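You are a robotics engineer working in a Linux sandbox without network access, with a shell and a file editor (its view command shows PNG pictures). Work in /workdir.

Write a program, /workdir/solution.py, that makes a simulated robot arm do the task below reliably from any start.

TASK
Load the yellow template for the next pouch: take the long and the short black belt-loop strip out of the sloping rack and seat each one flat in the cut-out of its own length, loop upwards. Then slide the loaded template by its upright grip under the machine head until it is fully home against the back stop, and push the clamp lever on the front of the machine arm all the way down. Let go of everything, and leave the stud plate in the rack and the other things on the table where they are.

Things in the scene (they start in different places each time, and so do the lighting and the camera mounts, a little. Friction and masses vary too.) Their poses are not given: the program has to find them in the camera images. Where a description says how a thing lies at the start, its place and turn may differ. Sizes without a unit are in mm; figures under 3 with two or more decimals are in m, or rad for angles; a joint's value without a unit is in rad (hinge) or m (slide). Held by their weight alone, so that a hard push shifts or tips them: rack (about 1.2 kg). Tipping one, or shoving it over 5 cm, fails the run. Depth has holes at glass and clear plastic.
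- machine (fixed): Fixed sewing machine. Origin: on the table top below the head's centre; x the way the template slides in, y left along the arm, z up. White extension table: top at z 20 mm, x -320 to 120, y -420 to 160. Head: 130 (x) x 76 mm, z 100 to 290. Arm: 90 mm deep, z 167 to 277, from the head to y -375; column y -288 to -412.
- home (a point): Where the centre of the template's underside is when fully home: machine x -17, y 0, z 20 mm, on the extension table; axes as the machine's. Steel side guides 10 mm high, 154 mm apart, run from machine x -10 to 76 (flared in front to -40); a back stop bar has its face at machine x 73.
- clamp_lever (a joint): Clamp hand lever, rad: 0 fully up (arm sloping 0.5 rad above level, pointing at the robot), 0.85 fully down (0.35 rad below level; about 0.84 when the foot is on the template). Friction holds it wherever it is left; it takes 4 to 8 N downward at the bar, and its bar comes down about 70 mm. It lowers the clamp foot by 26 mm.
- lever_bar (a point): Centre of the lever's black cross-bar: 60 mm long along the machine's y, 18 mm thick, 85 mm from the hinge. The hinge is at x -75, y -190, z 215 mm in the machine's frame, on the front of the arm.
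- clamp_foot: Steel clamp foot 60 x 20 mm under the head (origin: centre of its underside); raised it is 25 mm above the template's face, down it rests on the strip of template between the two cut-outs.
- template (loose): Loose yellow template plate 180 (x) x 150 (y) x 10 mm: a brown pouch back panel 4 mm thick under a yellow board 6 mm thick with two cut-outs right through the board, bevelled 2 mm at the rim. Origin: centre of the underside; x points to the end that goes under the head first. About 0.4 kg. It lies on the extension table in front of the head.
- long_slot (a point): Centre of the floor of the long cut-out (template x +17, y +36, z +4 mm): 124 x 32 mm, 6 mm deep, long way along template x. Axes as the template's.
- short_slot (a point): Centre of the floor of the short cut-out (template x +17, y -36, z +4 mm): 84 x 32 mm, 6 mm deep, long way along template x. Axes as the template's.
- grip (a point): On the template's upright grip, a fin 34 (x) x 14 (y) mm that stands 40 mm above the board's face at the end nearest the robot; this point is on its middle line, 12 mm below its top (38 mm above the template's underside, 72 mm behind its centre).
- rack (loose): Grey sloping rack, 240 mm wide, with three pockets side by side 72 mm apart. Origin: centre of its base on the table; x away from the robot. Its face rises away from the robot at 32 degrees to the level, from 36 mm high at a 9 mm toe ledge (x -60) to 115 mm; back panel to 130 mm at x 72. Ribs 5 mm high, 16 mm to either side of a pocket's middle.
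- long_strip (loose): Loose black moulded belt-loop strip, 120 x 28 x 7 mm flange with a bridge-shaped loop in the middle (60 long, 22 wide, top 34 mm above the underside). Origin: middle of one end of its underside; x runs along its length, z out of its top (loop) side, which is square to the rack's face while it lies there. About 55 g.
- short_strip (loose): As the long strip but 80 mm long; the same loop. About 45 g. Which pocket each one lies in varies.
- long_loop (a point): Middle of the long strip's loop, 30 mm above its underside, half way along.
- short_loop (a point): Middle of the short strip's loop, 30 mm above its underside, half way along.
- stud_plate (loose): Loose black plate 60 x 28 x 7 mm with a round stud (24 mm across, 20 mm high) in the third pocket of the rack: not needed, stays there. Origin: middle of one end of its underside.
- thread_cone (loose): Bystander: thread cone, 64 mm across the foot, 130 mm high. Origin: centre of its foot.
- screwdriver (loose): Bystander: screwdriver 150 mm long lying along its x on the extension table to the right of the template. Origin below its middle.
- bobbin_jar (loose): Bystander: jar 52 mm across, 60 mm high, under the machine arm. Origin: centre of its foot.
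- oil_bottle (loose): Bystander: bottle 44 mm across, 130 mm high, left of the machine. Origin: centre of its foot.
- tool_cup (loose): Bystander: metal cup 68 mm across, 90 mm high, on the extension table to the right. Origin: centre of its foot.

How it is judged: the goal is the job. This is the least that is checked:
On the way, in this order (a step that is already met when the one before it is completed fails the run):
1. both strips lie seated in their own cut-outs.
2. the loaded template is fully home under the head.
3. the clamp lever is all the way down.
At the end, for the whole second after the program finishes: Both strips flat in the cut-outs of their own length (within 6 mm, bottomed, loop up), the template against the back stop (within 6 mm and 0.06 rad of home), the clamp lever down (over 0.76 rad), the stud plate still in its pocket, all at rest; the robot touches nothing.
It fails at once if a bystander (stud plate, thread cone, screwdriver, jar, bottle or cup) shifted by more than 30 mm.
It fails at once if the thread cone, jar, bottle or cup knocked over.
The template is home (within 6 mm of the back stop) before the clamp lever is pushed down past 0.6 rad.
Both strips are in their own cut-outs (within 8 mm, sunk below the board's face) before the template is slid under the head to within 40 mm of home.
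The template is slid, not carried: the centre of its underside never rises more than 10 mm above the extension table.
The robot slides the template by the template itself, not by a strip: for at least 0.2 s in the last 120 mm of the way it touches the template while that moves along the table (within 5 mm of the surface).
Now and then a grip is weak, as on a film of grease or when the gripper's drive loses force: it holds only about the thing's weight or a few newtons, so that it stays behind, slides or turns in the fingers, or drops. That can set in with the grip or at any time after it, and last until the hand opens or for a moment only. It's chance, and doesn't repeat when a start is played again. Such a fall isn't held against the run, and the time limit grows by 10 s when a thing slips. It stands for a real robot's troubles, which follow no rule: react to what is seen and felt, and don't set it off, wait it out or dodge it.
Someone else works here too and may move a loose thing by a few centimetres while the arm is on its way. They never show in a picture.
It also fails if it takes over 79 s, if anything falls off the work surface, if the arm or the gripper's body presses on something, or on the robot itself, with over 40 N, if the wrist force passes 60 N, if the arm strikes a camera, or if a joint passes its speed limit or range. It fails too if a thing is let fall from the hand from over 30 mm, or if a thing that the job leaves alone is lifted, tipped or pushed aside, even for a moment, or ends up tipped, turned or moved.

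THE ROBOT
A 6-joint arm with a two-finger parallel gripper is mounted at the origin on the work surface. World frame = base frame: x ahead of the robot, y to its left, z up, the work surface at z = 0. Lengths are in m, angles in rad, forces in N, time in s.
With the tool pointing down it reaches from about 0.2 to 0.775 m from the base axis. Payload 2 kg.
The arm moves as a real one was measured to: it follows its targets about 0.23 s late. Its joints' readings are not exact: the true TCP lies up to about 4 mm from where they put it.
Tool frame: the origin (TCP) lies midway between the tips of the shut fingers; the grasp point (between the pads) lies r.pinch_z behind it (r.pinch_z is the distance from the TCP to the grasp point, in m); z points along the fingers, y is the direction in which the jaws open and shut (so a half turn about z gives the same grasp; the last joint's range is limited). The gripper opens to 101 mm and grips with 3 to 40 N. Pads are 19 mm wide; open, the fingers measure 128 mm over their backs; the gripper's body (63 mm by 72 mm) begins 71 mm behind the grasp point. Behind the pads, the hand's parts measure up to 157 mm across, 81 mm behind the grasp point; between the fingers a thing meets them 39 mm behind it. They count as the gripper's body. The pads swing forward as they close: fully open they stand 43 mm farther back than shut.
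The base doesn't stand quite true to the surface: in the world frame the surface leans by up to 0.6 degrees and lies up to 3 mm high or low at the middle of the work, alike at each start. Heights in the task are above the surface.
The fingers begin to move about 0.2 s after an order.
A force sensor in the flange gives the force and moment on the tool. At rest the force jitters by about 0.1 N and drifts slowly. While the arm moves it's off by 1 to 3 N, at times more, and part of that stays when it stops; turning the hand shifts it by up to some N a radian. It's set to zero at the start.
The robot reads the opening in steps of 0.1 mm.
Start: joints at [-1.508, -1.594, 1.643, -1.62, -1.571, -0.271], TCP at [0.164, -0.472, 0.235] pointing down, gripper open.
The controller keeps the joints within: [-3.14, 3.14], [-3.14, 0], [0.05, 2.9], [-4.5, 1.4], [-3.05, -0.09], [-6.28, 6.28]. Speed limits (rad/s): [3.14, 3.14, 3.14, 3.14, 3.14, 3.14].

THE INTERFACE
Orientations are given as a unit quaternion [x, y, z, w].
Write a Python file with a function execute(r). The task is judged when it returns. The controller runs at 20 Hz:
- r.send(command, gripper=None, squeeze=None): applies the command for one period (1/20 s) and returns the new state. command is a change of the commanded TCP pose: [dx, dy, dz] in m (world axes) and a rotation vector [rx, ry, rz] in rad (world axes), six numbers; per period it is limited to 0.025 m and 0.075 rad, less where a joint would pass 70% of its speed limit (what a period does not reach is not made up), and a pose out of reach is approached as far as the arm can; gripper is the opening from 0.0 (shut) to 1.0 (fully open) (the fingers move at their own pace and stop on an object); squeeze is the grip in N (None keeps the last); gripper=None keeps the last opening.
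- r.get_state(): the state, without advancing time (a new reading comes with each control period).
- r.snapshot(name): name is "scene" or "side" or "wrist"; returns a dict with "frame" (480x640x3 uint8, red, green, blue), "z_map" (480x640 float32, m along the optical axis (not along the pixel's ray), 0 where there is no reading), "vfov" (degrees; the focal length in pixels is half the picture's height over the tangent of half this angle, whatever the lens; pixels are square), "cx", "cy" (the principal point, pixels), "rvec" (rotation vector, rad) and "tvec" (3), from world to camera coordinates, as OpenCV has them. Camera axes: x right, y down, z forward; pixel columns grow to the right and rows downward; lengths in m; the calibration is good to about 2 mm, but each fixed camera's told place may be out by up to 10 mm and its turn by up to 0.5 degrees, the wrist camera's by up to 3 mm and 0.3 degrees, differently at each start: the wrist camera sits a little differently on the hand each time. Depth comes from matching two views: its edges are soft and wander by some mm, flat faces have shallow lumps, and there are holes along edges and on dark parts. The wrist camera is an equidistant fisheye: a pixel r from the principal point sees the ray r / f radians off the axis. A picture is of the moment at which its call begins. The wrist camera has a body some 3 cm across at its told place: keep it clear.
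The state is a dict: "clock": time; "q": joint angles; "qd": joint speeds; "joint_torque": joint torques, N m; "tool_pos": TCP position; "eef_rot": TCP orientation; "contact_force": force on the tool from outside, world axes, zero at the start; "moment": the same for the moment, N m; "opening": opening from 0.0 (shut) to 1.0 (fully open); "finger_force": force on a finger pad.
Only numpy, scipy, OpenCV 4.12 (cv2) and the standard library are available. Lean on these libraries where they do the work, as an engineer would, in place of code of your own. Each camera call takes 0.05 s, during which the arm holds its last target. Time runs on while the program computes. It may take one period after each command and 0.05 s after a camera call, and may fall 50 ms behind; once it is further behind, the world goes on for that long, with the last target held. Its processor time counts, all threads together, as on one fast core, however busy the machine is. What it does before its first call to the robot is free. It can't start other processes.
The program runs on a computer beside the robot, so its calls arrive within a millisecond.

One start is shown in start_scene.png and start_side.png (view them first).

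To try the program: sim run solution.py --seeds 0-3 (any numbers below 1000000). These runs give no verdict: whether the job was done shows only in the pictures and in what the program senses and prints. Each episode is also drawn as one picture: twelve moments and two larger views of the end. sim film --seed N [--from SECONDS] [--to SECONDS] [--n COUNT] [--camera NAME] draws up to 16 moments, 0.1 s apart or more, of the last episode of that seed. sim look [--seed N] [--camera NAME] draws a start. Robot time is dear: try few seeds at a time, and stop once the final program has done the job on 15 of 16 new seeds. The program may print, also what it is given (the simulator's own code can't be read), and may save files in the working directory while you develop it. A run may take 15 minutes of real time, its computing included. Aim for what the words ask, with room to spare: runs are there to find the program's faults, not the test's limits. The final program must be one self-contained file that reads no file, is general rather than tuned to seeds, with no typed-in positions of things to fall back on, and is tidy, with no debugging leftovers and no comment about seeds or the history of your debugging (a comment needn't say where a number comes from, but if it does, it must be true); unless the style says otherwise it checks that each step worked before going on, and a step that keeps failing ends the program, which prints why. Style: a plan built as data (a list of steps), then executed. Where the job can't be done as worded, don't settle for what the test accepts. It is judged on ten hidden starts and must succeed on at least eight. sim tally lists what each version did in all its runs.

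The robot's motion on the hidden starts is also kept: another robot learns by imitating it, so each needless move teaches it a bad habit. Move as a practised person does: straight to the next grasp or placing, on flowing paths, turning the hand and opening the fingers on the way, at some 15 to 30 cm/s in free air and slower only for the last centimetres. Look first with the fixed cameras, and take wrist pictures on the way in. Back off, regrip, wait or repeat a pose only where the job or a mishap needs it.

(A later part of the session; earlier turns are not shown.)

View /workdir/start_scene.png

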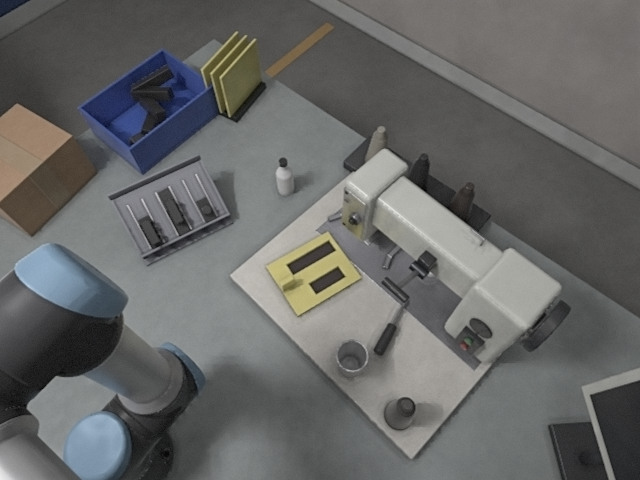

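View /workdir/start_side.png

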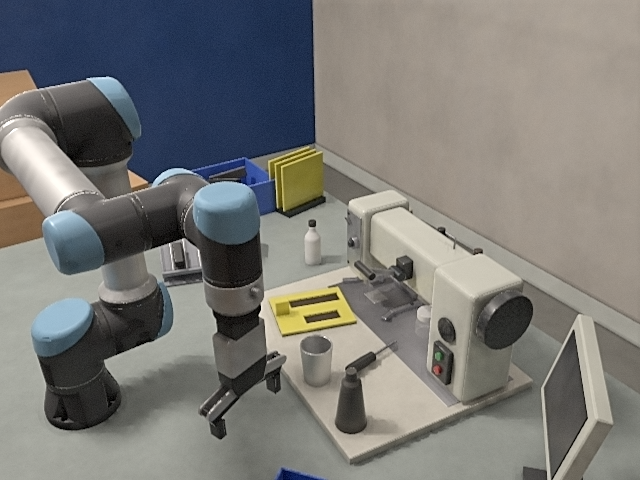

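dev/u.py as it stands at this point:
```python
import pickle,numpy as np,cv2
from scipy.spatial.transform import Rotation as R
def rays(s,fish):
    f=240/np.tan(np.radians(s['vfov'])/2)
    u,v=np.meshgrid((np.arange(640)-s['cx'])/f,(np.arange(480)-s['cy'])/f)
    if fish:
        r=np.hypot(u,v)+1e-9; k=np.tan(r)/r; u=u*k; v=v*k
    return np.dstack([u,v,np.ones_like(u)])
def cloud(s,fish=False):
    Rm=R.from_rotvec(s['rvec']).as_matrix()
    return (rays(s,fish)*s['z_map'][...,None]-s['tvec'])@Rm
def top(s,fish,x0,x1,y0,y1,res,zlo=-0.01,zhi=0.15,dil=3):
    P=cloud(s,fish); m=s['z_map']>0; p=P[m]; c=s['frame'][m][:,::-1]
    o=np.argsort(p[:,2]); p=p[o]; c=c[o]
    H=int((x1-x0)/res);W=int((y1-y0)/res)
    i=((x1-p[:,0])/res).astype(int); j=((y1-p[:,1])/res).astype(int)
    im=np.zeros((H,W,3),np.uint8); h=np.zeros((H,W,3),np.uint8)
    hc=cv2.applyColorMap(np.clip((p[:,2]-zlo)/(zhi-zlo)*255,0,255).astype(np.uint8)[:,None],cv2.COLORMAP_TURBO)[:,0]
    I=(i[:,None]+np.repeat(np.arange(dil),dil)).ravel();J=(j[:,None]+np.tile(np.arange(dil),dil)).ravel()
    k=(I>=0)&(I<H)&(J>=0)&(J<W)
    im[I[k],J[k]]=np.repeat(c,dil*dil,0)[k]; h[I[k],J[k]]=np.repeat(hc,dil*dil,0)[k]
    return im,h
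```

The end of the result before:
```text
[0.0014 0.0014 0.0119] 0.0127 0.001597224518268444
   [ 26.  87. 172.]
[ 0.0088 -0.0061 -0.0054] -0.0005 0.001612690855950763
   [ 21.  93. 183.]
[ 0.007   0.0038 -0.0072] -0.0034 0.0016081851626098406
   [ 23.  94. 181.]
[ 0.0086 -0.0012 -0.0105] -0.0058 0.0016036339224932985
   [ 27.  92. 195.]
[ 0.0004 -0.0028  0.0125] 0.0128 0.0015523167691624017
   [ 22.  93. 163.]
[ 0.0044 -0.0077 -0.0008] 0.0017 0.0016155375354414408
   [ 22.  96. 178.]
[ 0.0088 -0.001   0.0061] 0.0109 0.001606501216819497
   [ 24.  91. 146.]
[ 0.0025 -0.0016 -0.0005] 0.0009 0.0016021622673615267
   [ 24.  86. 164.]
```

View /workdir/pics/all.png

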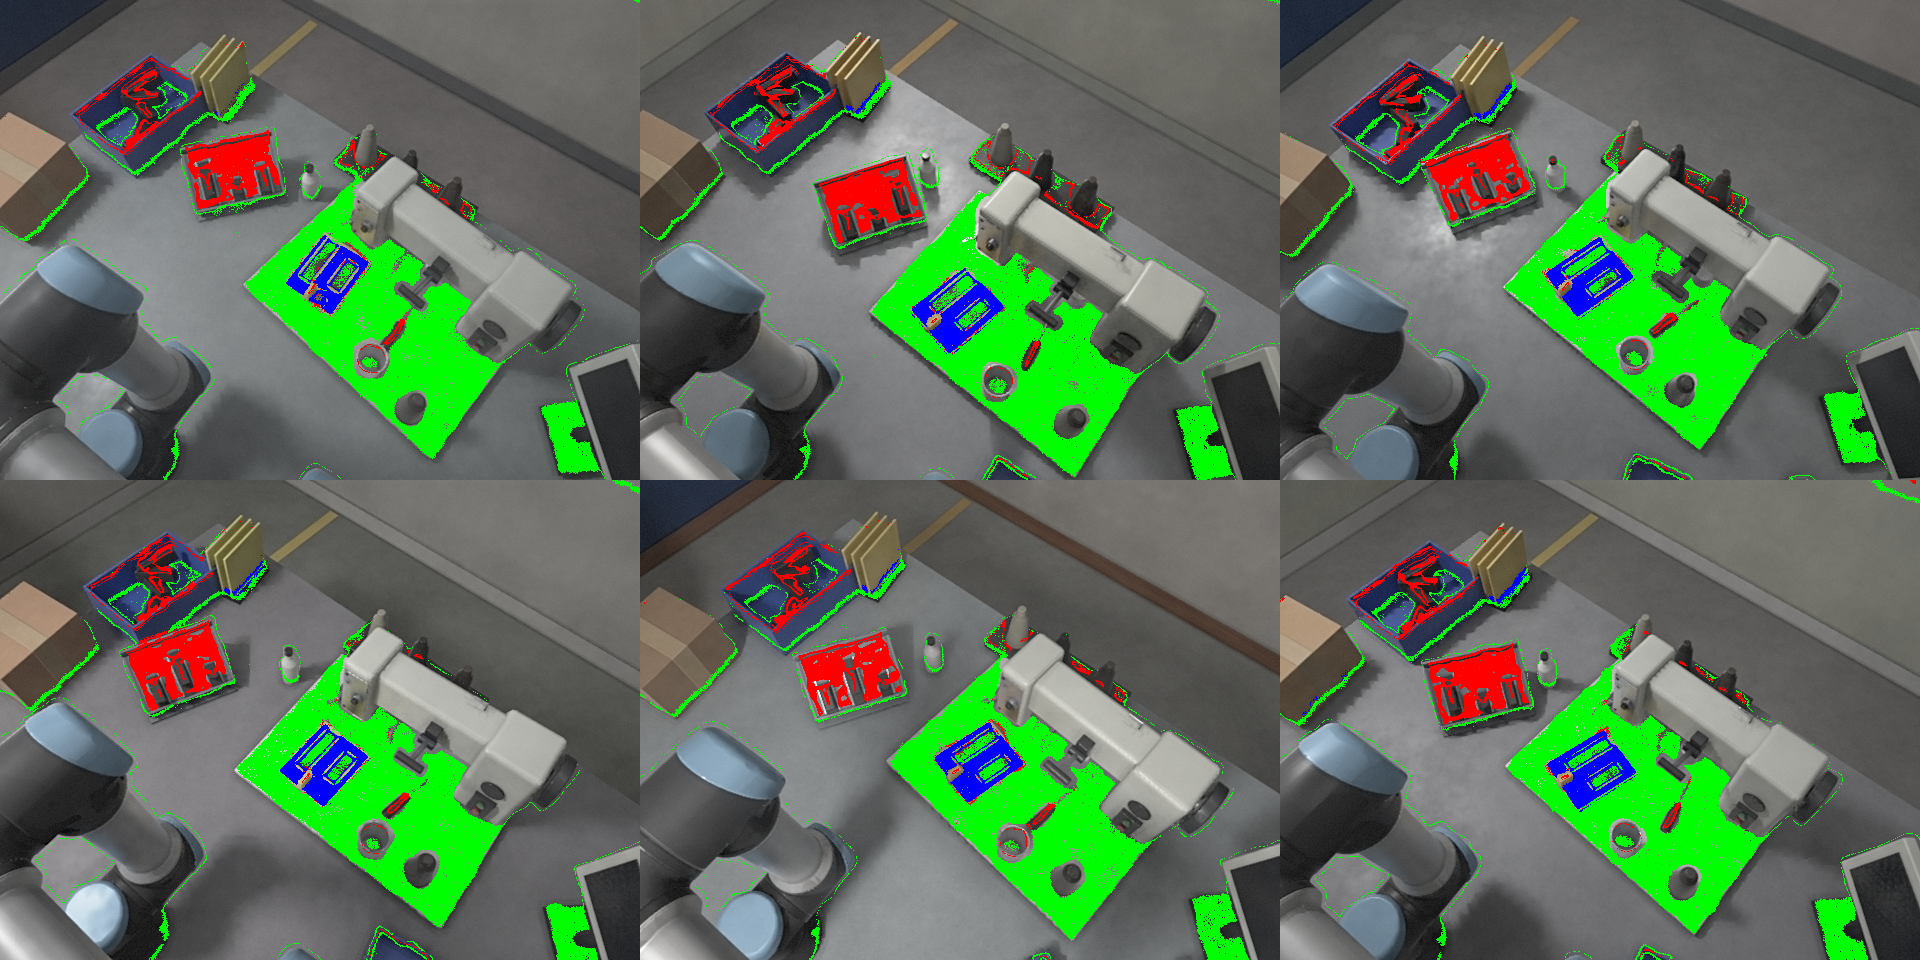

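```bash
cd /workdir; cat > dev/core0.py <<'E'
import numpy as np, cv2
from scipy.spatial.transform import Rotation as Rot
DT=0.05
def pose(x=0,y=0,z=0,yaw=0,lean=0,roll=0):
    T=np.eye(4); T[:3,:3]=Rot.from_euler("ZYX",[yaw,-lean,roll]).as_matrix(); T[:3,3]=x,y,z; return T
def coords(T):
    a=Rot.from_matrix(T[:3,:3]).as_euler("ZYX"); return np.r_[T[:3,3],a[0],-a[1],a[2]]
FLIP=np.diag([-1.,1,-1])
from u import cloud
def largest(m):
    n,l,st,_=cv2.connectedComponentsWithStats(m.astype(np.uint8)); return l==1+np.argmax(st[1:,4])
def opened(m,k): return cv2.morphologyEx(m.astype(np.uint8),cv2.MORPH_OPEN,np.ones((k,k),np.uint8))>0
def coarse(s):
    P=cloud(s); ok=s['z_map']>0
    m=ok&(np.abs(P[...,2])<0.025)&(np.hypot(P[...,0],P[...,1])<0.8)
    p=P[m][::7]; A=np.c_[p[:,:2],np.ones(len(p))]; w=np.abs(p[:,2]-np.median(p[:,2]))<0.008
    for t in (.006,.004,.003):
        c=np.linalg.lstsq(A[w],p[w,2],rcond=None)[0]; w=np.abs(A@c-p[:,2])<t
    h=P[...,2]-P[...,:2]@c[:2]-c[2]
    W=cv2.GaussianBlur(ok.astype(np.float32),(0,0),2.0)
    S=cv2.GaussianBlur((P*ok[...,None]).astype(np.float32),(0,0),2.0)/np.maximum(W,1e-3)[...,None]
    n=np.cross(np.gradient(S,axis=0),np.gradient(S,axis=1)); n/=np.linalg.norm(n,axis=2,keepdims=True)+1e-12
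    sl=np.degrees(np.arccos(np.abs(n[...,2])))
    m=largest(opened((np.abs(sl-32)<12)&(h>0.03)&(h<0.125),3))&ok
    nn=np.median(n[m],0); nn*=np.sign(nn[2]); yaw=np.arctan2(-nn[1],-nn[0])
    q=P[m][:,:2]@pose(yaw=yaw)[:2,:2]
    y=np.mean(np.percentile(q[:,1],[1,99])); x=np.median(q[:,0]-(h[m]-.036)/np.tan(np.radians(32)))+.06
    rack=pose(yaw=yaw)@pose(x,y)
    def rect(m):
        (cx,cy),(a,b),ang=cv2.minAreaRect(P[m&ok][:,:2].astype(np.float32)); 
        return cx,cy,(np.radians(ang)+np.pi/4)%(np.pi/2)-np.pi/4
    m=largest(opened(np.abs(h-.022)<.01,5)); yaw=rect(m)[2]
    q=P[m&ok][:,:2]@pose(yaw=yaw)[:2,:2]
    mach=pose(yaw=yaw)@pose(np.percentile(q[:,0],.2)+.32,np.percentile(q[:,1],99.8)-.16)
    hsv=cv2.cvtColor(s['frame'],cv2.COLOR_RGB2HSV)
    cx,cy,yaw=rect(largest((hsv[...,0]>15)&(hsv[...,0]<36)&(hsv[...,1]>60)&(np.abs(h-.03)<.012)))
    return mach,pose(cx,cy,.02,yaw),rack
class Arm:
    def __init__(s,r):
        s.r=r; s.state=r.get_state(); s.cmd=s.measured(); s.base=s.cmd.copy(); s.strokes=[]; s.t=0; s.g=None
    def measured(s):
        T=np.eye(4); T[:3,:3]=Rot.from_quat(s.state['eef_rot']).as_matrix()@FLIP; T[:3,3]=s.state['tool_pos']; return coords(T)
    def go(s,T,v=.25):
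        d=coords(T)-s.cmd; n=int(max(np.linalg.norm(d[:3])/v,np.linalg.norm(d[3:])/.7,.4)/DT); c0=s.cmd.copy()
        for i in range(1,n+1):
            u=i/n; s.send(c0+d*u*u*(3-2*u))
    def send(s,c):
        rv=Rot.from_matrix(pose(*c)[:3,:3]@pose(*s.cmd)[:3,:3].T).as_rotvec()
        s.state=s.r.send(np.r_[c[:3]-s.cmd[:3],rv],gripper=s.g); s.cmd=c
    def wait(s,n):
        for i in range(n): s.send(s.cmd)
if __name__=='__main__':
    import pickle
    for k in range(8):
        m,t,r=coarse(pickle.load(open(f'data/s{k}.pkl','rb'))['scene'])
        print(coords(m)[:4].round(3),coords(np.linalg.inv(m)@t)[:4].round(3),coords(r)[:4].round(3))
E
python3 dev/core0.py
cat > dev/ex1.py <<'E'
import sys,os,pickle; sys.path.insert(0,'/workdir/dev')
from core0 import *
def execute(r):
    sc=r.snapshot('scene'); M,T,K=coarse(sc); a=Arm(r); L=[]
    def snap(n):
        a.wait(8); s=r.snapshot('wrist'); s['state']=r.get_state(); s['name']=n; L.append(s); print(n,(a.measured()-a.cmd).round(4),a.state['q'].round(2),a.state['contact_force'].round(1),a.state['opening'])
    F=K@pose(-.06,0,.036,lean=np.radians(32))
    a.g=.5
    a.go(F@pose(.05,0,.16)); snap('r160')
    a.go(F@pose(.05,0,.10)); snap('r100')
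    a.go(F@pose(.05,0,.06)); snap('r60')
    a.go(F@pose(.05,0,.14)); a.g=.22
    a.go(T@pose(-.03,.036,.14,lean=.2)); snap('t140')
    a.go(T@pose(.0,.036,.07,lean=.1)); snap('t70')
    a.g=.4
    a.go(T@pose(-.072,0,.038,lean=.6)@pose(z=.07)); snap('g70')
    a.g=0
    a.go(M@pose(-.26,-.1,.28,lean=.2)); snap('l0')
    a.go(M@pose(-.17,-.19,.31,lean=.1)); snap('l1')
    k=len([f for f in os.listdir('/workdir/data') if f.startswith('e')])
    pickle.dump(dict(scene=sc,L=L,M=M,T=T,K=K),open(f'/workdir/data/e{k}.pkl','wb'))
E
sim run dev/ex1.py --seeds 0-1; ls pics
cat > dev/v4.py <<'E'
from u import *
for k in (0,1):
  d=pickle.load(open(f'data/e{k}.pkl','rb'))
  ims=[s['frame'][:,:,::-1] for s in d['L']]
  s=d['L'][1]; z=s['z_map']; c=cv2.applyColorMap(np.clip((z-.12)/.25*255,0,255).astype(np.uint8),cv2.COLORMAP_TURBO); c[z==0]=0
  ims.append(c)
  cv2.imwrite(f'pics/w{k}.png',np.vstack([np.hstack(ims[i*3:i*3+3]) for i in range(3)]))
E
python3 dev/v4.py
```

```text
[ 0.716 -0.094  0.    -0.083] [-0.156  0.026  0.02   0.119] [0.615 0.299 0.    0.942]
[ 0.677 -0.095  0.    -0.002] [-0.185 -0.005  0.02  -0.173] [0.556 0.235 0.    0.99 ]
[ 0.71  -0.047  0.    -0.075] [-0.166  0.012  0.02  -0.235] [0.581 0.348 0.    0.999]
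[ 0.726 -0.035  0.     0.065] [-0.175 -0.005  0.02  -0.061] [0.483 0.388 0.    1.188]
[ 0.719 -0.075  0.    -0.074] [-0.166 -0.003  0.02  -0.169] [0.504 0.311 0.    1.054]
[ 0.725 -0.047  0.    -0.026] [-0.184 -0.008  0.02  -0.254] [0.511 0.303 0.    0.968]
[ 0.716 -0.098  0.    -0.019] [-0.151  0.01   0.02  -0.091] [0.438 0.368 0.    1.405]
[ 0.717 -0.037  0.    -0.059] [-0.18   0.021  0.02   0.202] [0.529 0.363 0.    0.915]
seed 0: ran (13.05 s, 0.05 s of it while the program computed)
  peaks (forces smoothed over 0.04 s; joint_speed as a share of its limit): {'wrist_N': 1.53, 'joint_speed': 0.46}
  printed:
    r160 [-0.0003 -0.0005  0.      0.0008 -0.0005  0.    ] [-0.14 -1.64  1.98 -2.21 -1.08  2.13] [ 3.  -3.3  2.1] 0.5001587301587301
    r100 [-0.0004 -0.0006  0.0012 -0.0001 -0.0001  0.0003] [-0.08 -1.52  2.02 -2.39 -1.1   2.2 ] [ 3.6 -3.2  2.5] 0.5001587301587301
    r60 [-0.0003 -0.0004  0.0008 -0.0001 -0.0001  0.0002] [-0.04 -1.43  2.03 -2.5  -1.12  2.24] [ 3.5 -2.9  3. ] 0.5001587301587301
    t140 [0.0002 0.0009 0.0001 0.0034 0.0013 0.0001] [-0.34 -1.63  1.94 -2.07 -1.5   2.77] [ 4.  -6.8  0.9] 0.22017857142857142
    t70 [-0.0007 -0.      0.0017 -0.      0.0022  0.0002] [-0.3  -1.44  1.89 -2.12 -1.54  2.81] [ 3.4 -7.6  0.9] 0.22017857142857142
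    g70 [ 0.001   0.0002 -0.0001 -0.001  -0.0059  0.0013] [-0.76 -2.04  2.56 -2.53 -1.16  2.44] [ 3.4 -7.4  2.2] 0.39958333333333335
    l0 [ 0.0003  0.001  -0.0017  0.0011  0.0043  0.0001] [-0.74 -1.8   1.77 -1.7  -1.45  2.5 ] [ 2.9 -8.   1.2] -0.0
    l1 [-0.0015  0.0017 -0.0004 -0.0001  0.0018  0.0001] [-0.73 -1.44  1.31 -1.53 -1.51  2.5 ] [ 3.  -8.1  0.4] -0.0
seed 1: ran (13.5 s)
  peaks (forces smoothed over 0.04 s; joint_speed as a share of its limit): {'wrist_N': 1.54, 'joint_speed': 0.49}
  printed:
    r160 [-0.0002 -0.0006  0.      0.0006 -0.0005  0.    ] [-0.01 -1.79  2.1  -2.1  -1.05  2.  ] [-2.5 -1.7 -2.6] 0.5001587301587301
    r100 [-0.0003 -0.0007  0.0012 -0.     -0.0001  0.0002] [ 0.06 -1.68  2.16 -2.31 -1.07  2.08] [-2.1 -1.4 -1.8] 0.5001587301587301
    r60 [-0.0002 -0.0005  0.0008 -0.0001 -0.0001  0.0002] [ 0.11 -1.58  2.18 -2.45 -1.08  2.13] [-2.7 -1.8 -1.9] 0.5001587301587301
    t140 [-0.0001  0.0007  0.      0.0028  0.0008  0.0001] [-0.33 -1.66  1.96 -2.07 -1.5   2.81] [-5.7  2.1 -0.2] 0.22017857142857142
    t70 [-0.0007 -0.      0.0017 -0.      0.0022  0.0002] [-0.29 -1.46  1.91 -2.12 -1.54  2.85] [-5.4  1.6 -0. ] 0.22017857142857142
    g70 [ 0.001   0.0002 -0.     -0.001  -0.0058  0.0013] [-0.74 -2.1   2.58 -2.52 -1.18  2.49] [-5.8  2.  -2.7] 0.39958333333333335
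    l0 [-0.0001  0.0009 -0.0016 -0.0008  0.0043 -0.0001] [-0.68 -1.75  1.73 -1.7  -1.43  2.41] [-5.6  1.7 -0.5] -0.0
    l1 [-0.0017  0.0014 -0.0004 -0.0001  0.0018  0.0001] [-0.65 -1.38  1.25 -1.51 -1.5   2.43] [-5.4  1.8 -0.7] -0.0
seed 0 drawn, picture: /workdir/pics/film_10_0.png
seed 1 drawn, picture: /workdir/pics/film_10_1.png
2 run
all.png
d.png
film_10_0.png
film_10_1.png
t.png
z.png
```

View /workdir/pics/w0.png

View /workdir/pics/w1.png

View /workdir/pics/film_10_0.png

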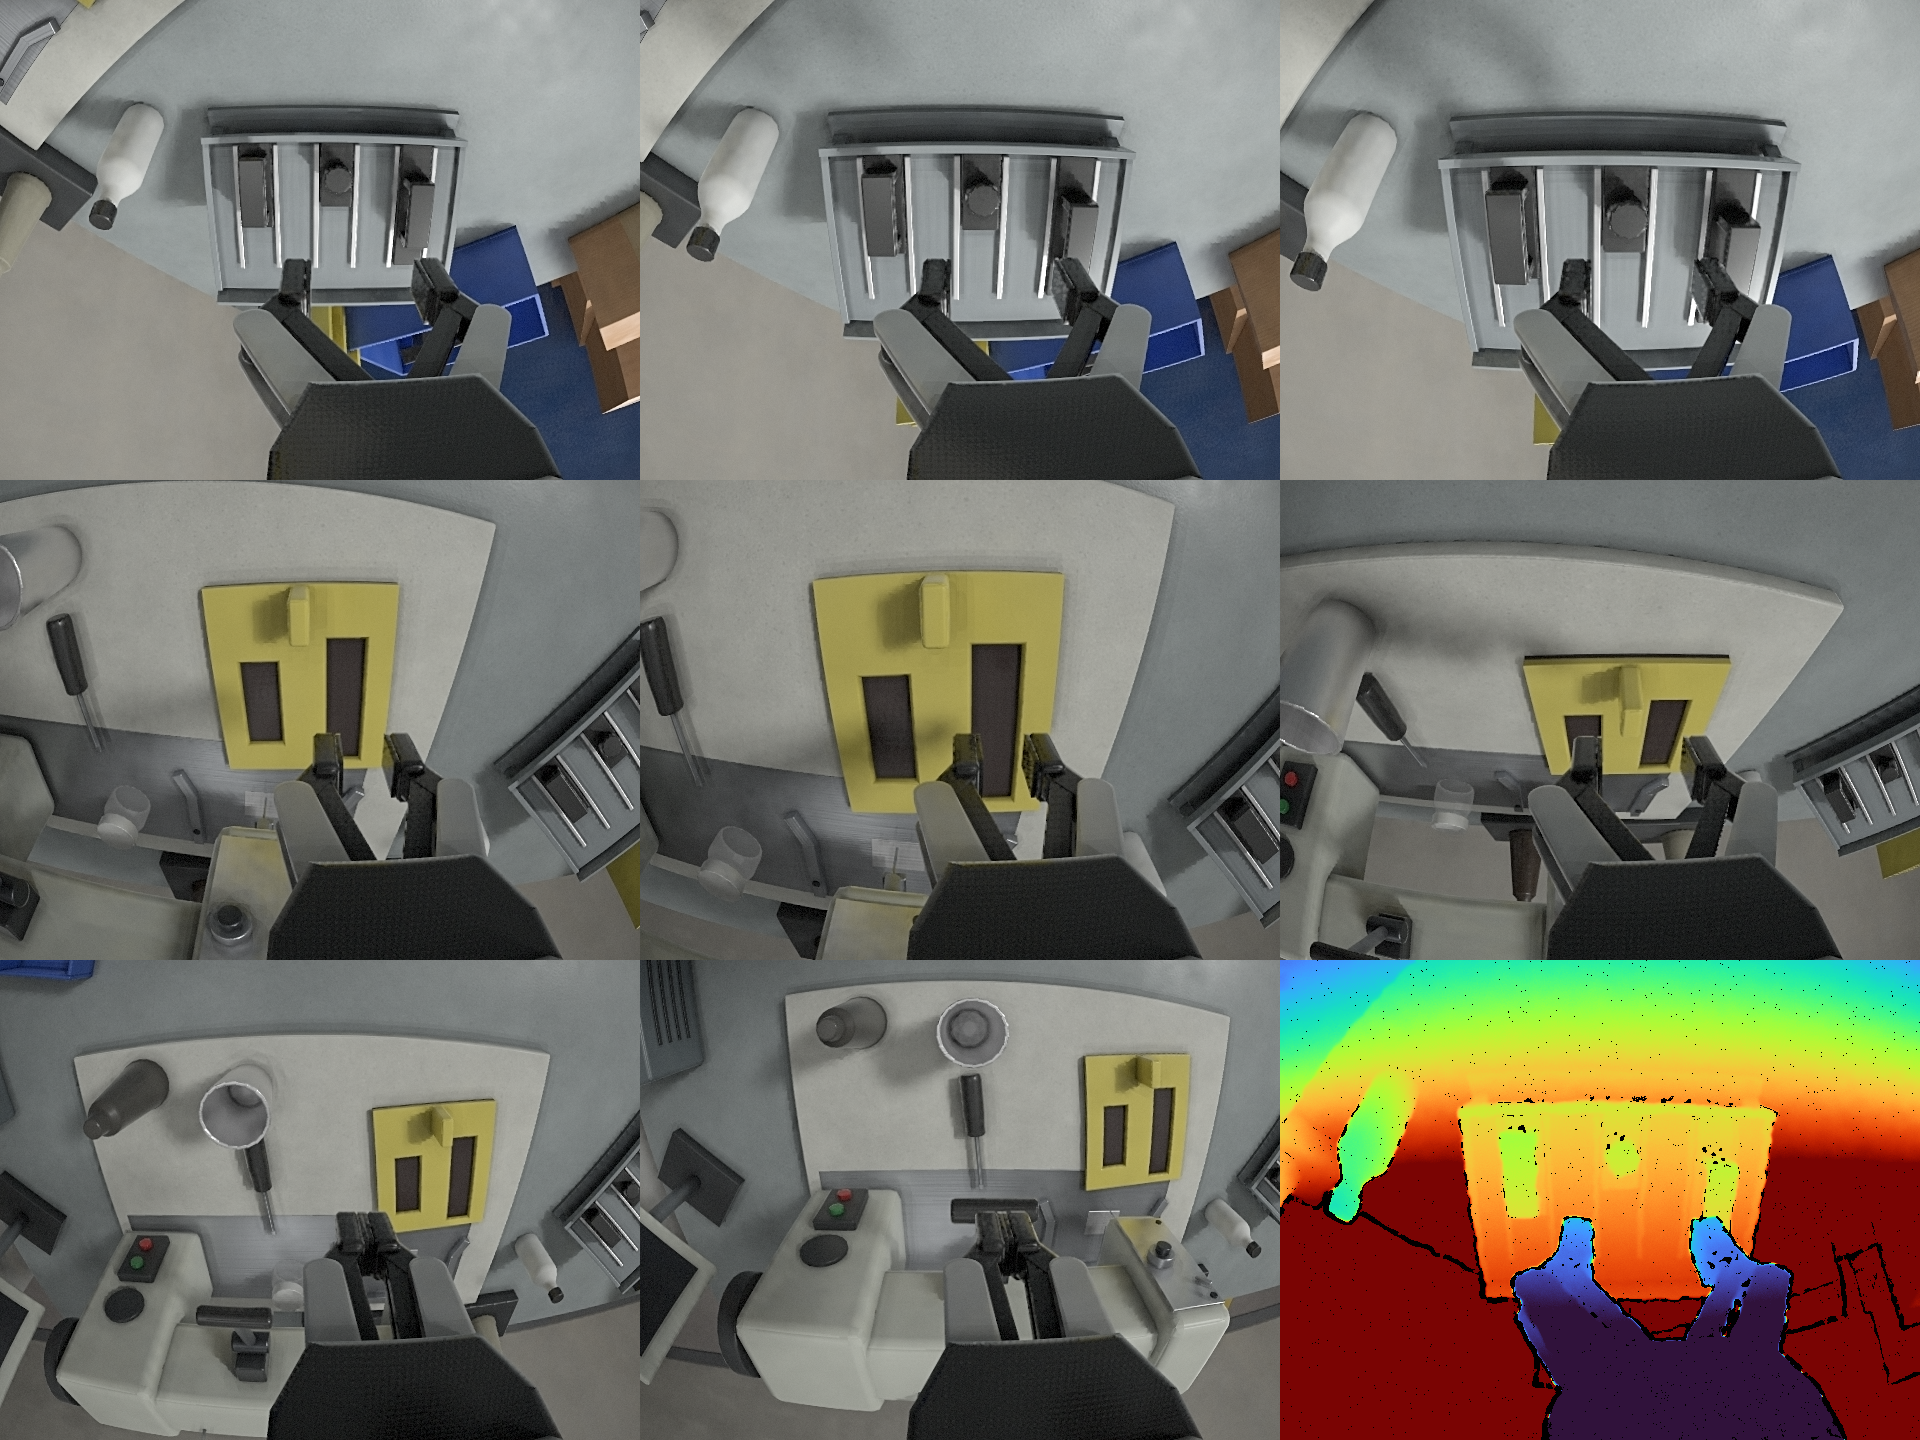

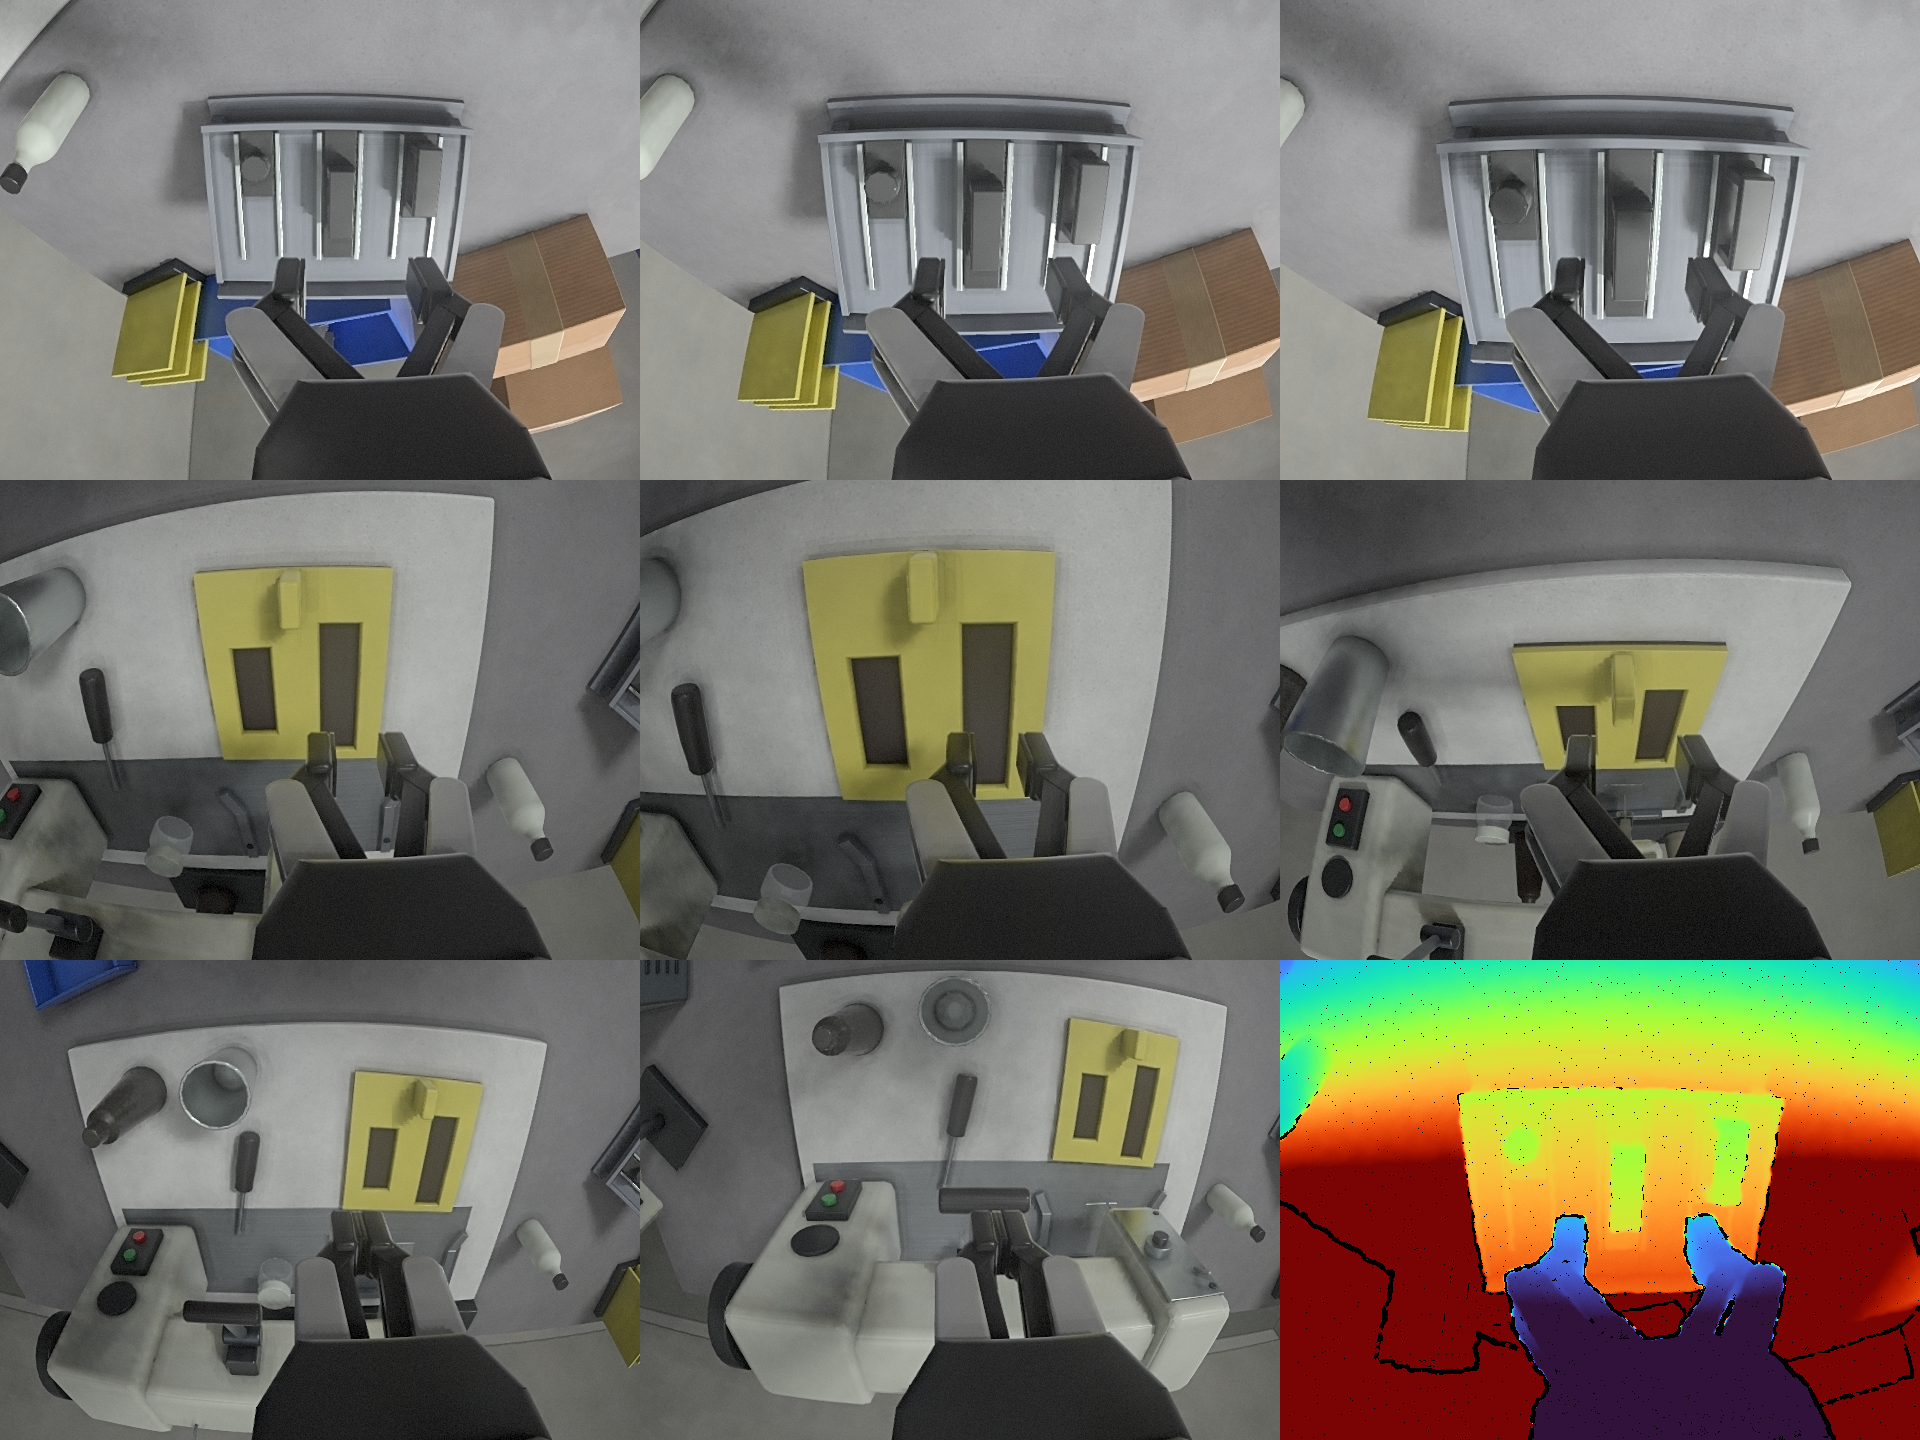

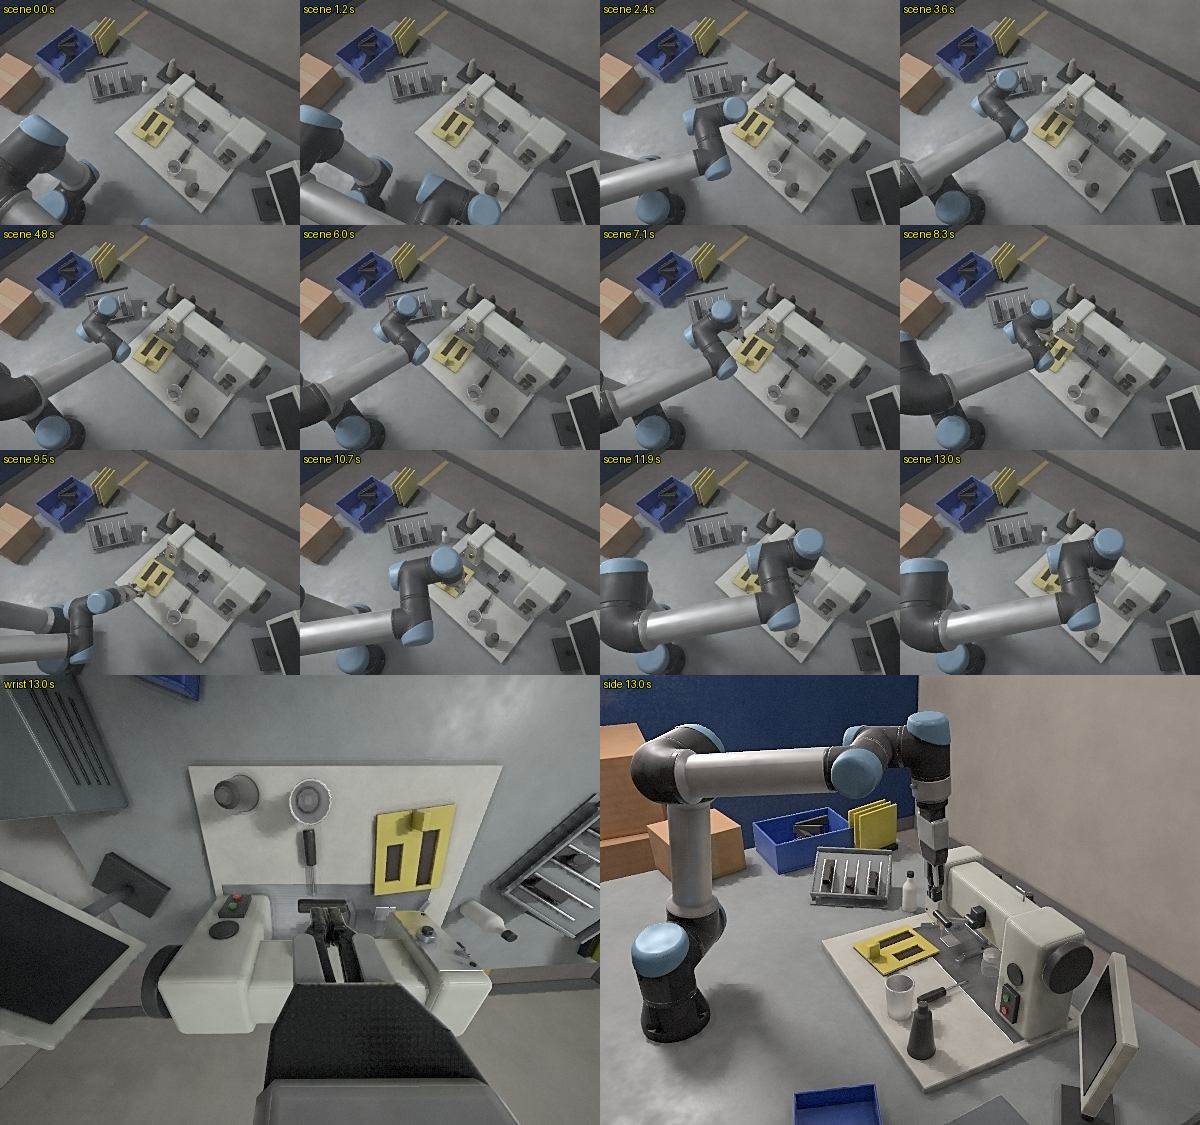

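```bash
cd /workdir; cat > dev/v5.py <<'E'
from u import *
rows=[]
for k in (0,1):
  d=pickle.load(open(f'data/e{k}.pkl','rb'))
  rows.append(np.hstack([cv2.resize(d['L'][i]['frame'][170:350,260:470,::-1],None,fx=3,fy=3,interpolation=cv2.INTER_CUBIC) for i in (2,5,6)]))
cv2.imwrite('pics/z.png',np.clip(np.vstack(rows)*1.5,0,255).astype(np.uint8))
# hand geometry in hand frame
def hand(s,st):
    P=cloud(s,True); Rm=R.from_quat(st['eef_rot']).as_matrix()@np.diag([-1,1,-1]); return (P-st['tool_pos'])@Rm
for k in range(8):
    d=pickle.load(open(f'data/s{k}.pkl','rb')); s=d['wrist']; Q=hand(s,d['state'])
    m=(s['z_map']>0)&(s['z_map']<.22)
    o=[]
    for z0,z1 in((.04,.06),(.06,.1),(.1,.13)):
        q=Q[m&(Q[...,2]>z0)&(Q[...,2]<z1)]; a=np.percentile(q[:,1],[1,99]); o.append((1000*a.mean()).round(1))
    print(k,o,np.percentile(Q[m][:,2],.3).round(4))
for k in (0,1):
  d=pickle.load(open(f'data/e{k}.pkl','rb'))
  for s in d['L']:
    Q=hand(s,s['state']); m=(s['z_map']>0)&(np.abs(Q[...,0])<.016)&(np.abs(Q[...,1])<.06)&(Q[...,2]>-.005)&(Q[...,2]<.06)
    zt=np.percentile(Q[m][:,2],1); q=Q[m&(Q[...,2]<zt+.018)]
    print(s['name'],round(s['state']['opening'],2),round(zt*1000,1),(np.percentile(q[:,1],[1,99])*1000).round(1),(np.median(q[:,0])*1000).round(1))
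E
python3 dev/v5.py
```

View /workdir/pics/z.png

```text
0 [np.float64(9.8), np.float64(2.6), np.float64(0.9)] 0.0363
1 [np.float64(5.5), np.float64(2.1), np.float64(-0.1)] 0.0303
2 [np.float64(2.1), np.float64(1.6), np.float64(0.1)] 0.0265
3 [np.float64(2.0), np.float64(-0.1), np.float64(-2.7)] 0.032
4 [np.float64(7.5), np.float64(1.0), np.float64(-0.8)] 0.0369
5 [np.float64(1.5), np.float64(2.6), np.float64(0.5)] 0.0357
6 [np.float64(6.9), np.float64(3.1), np.float64(0.9)] 0.0367
7 [np.float64(5.5), np.float64(0.3), np.float64(-1.3)] 0.0343
r160 0.5 5.8 [-37.6  43.7] -6.6
r100 0.5 5.8 [-38.2  43.5] -6.3
r60 0.5 4.5 [-38.7  49.5] -6.1
t140 0.22 2.2 [-20.9  34. ] -6.7
t70 0.22 1.4 [-29.   41.2] -6.7
g70 0.4 3.4 [-33.3  42.8] -5.9
l0 -0.0 3.3 [-13.8  28. ] -7.2
l1 -0.0 2.4 [-13.6  26.3] -7.8
r160 0.5 3.9 [-45.5  43.5] -6.9
r100 0.5 4.0 [-43.9  44.2] -6.8
r60 0.5 2.3 [-42.5  45.6] -6.0
t140 0.22 1.7 [-28.5  33.2] -7.3
t70 0.22 1.9 [-26.1  32. ] -7.6
g70 0.4 3.0 [-36.5  41.9] -6.7
l0 -0.0 3.7 [-15.4  26.7] -8.1
l1 -0.0 2.4 [-16.1  28.2] -8.5
```

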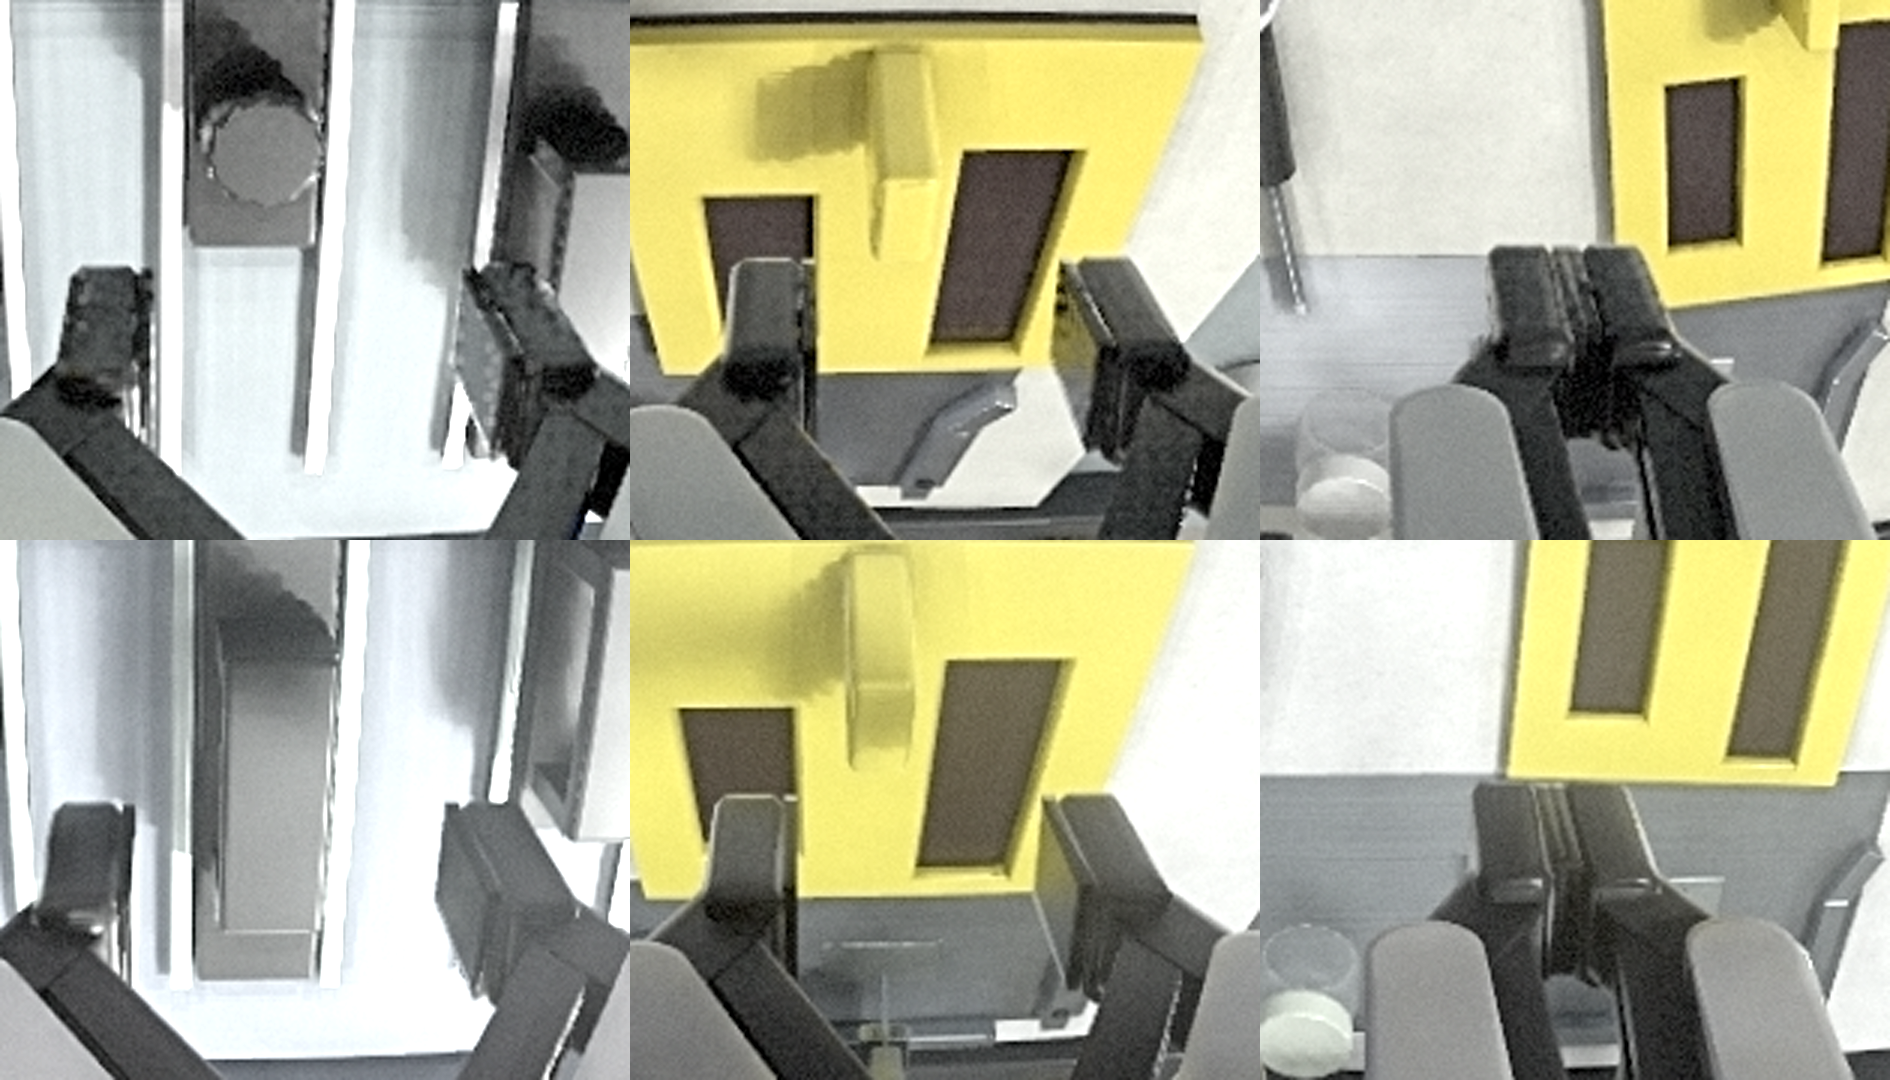

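```bash
cd /workdir; cat > dev/v6.py <<'E'
from u import *
out=[]
for k in range(8):
    d=pickle.load(open(f'data/s{k}.pkl','rb')); s=d['wrist']; st=d['state']
    H=R.from_quat(st['eef_rot']).as_matrix()@np.diag([-1,1,-1]); Rc=R.from_rotvec(s['rvec']).as_matrix()
    y,z=np.meshgrid(np.arange(-.08,.08,.00025),np.arange(.02,.08,.00025))
    p=(np.dstack([0*y-.008,y,z])@H.T+st['tool_pos'])@Rc.T+s['tvec']
    f=240/np.tan(np.radians(s['vfov'])/2); r=np.hypot(p[...,0],p[...,1]); a=np.arctan2(r,p[...,2])/r*f
    im=cv2.remap(s['frame'],(p[...,0]*a+s['cx']).astype('f4'),(p[...,1]*a+s['cy']).astype('f4'),cv2.INTER_LINEAR)
    g=cv2.GaussianBlur(im.max(2).astype('f4'),(0,0),2); row=g[(z[:,0]>.048)&(z[:,0]<.058)].mean(0); gr=np.gradient(row); yy=y[0]
    L=yy[np.argmin(np.where((yy>-.073)&(yy<-.057),gr,9))]; Rr=yy[np.argmax(np.where((yy<.073)&(yy>.057),gr,-9))]
    print(k,round(s['cx'],1),round(s['cy'],1),round((Rr-L)*1e3,1),round((L+Rr)*500,2))
    for v in (-.064,0,.064): im[:,int((v+.08)/.00025)]=(255,0,0)
    im[int(.023/.00025)]=(255,0,0)
    out.append(im[...,::-1])
cv2.imwrite('pics/z.png',np.vstack([np.hstack(out[i*2:i*2+2]) for i in range(4)]))
E
python3 dev/v6.py
```

View /workdir/pics/z.png

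```text
0 316.3 237.2 124.0 1.75
1 316.3 237.2 126.8 1.38
2 316.3 237.2 122.8 0.88
3 316.3 237.2 124.8 -1.12
4 316.3 237.2 127.0 1.25
5 316.3 237.2 129.3 2.38
6 316.3 237.2 126.8 2.13
7 316.3 237.2 126.3 0.38
```

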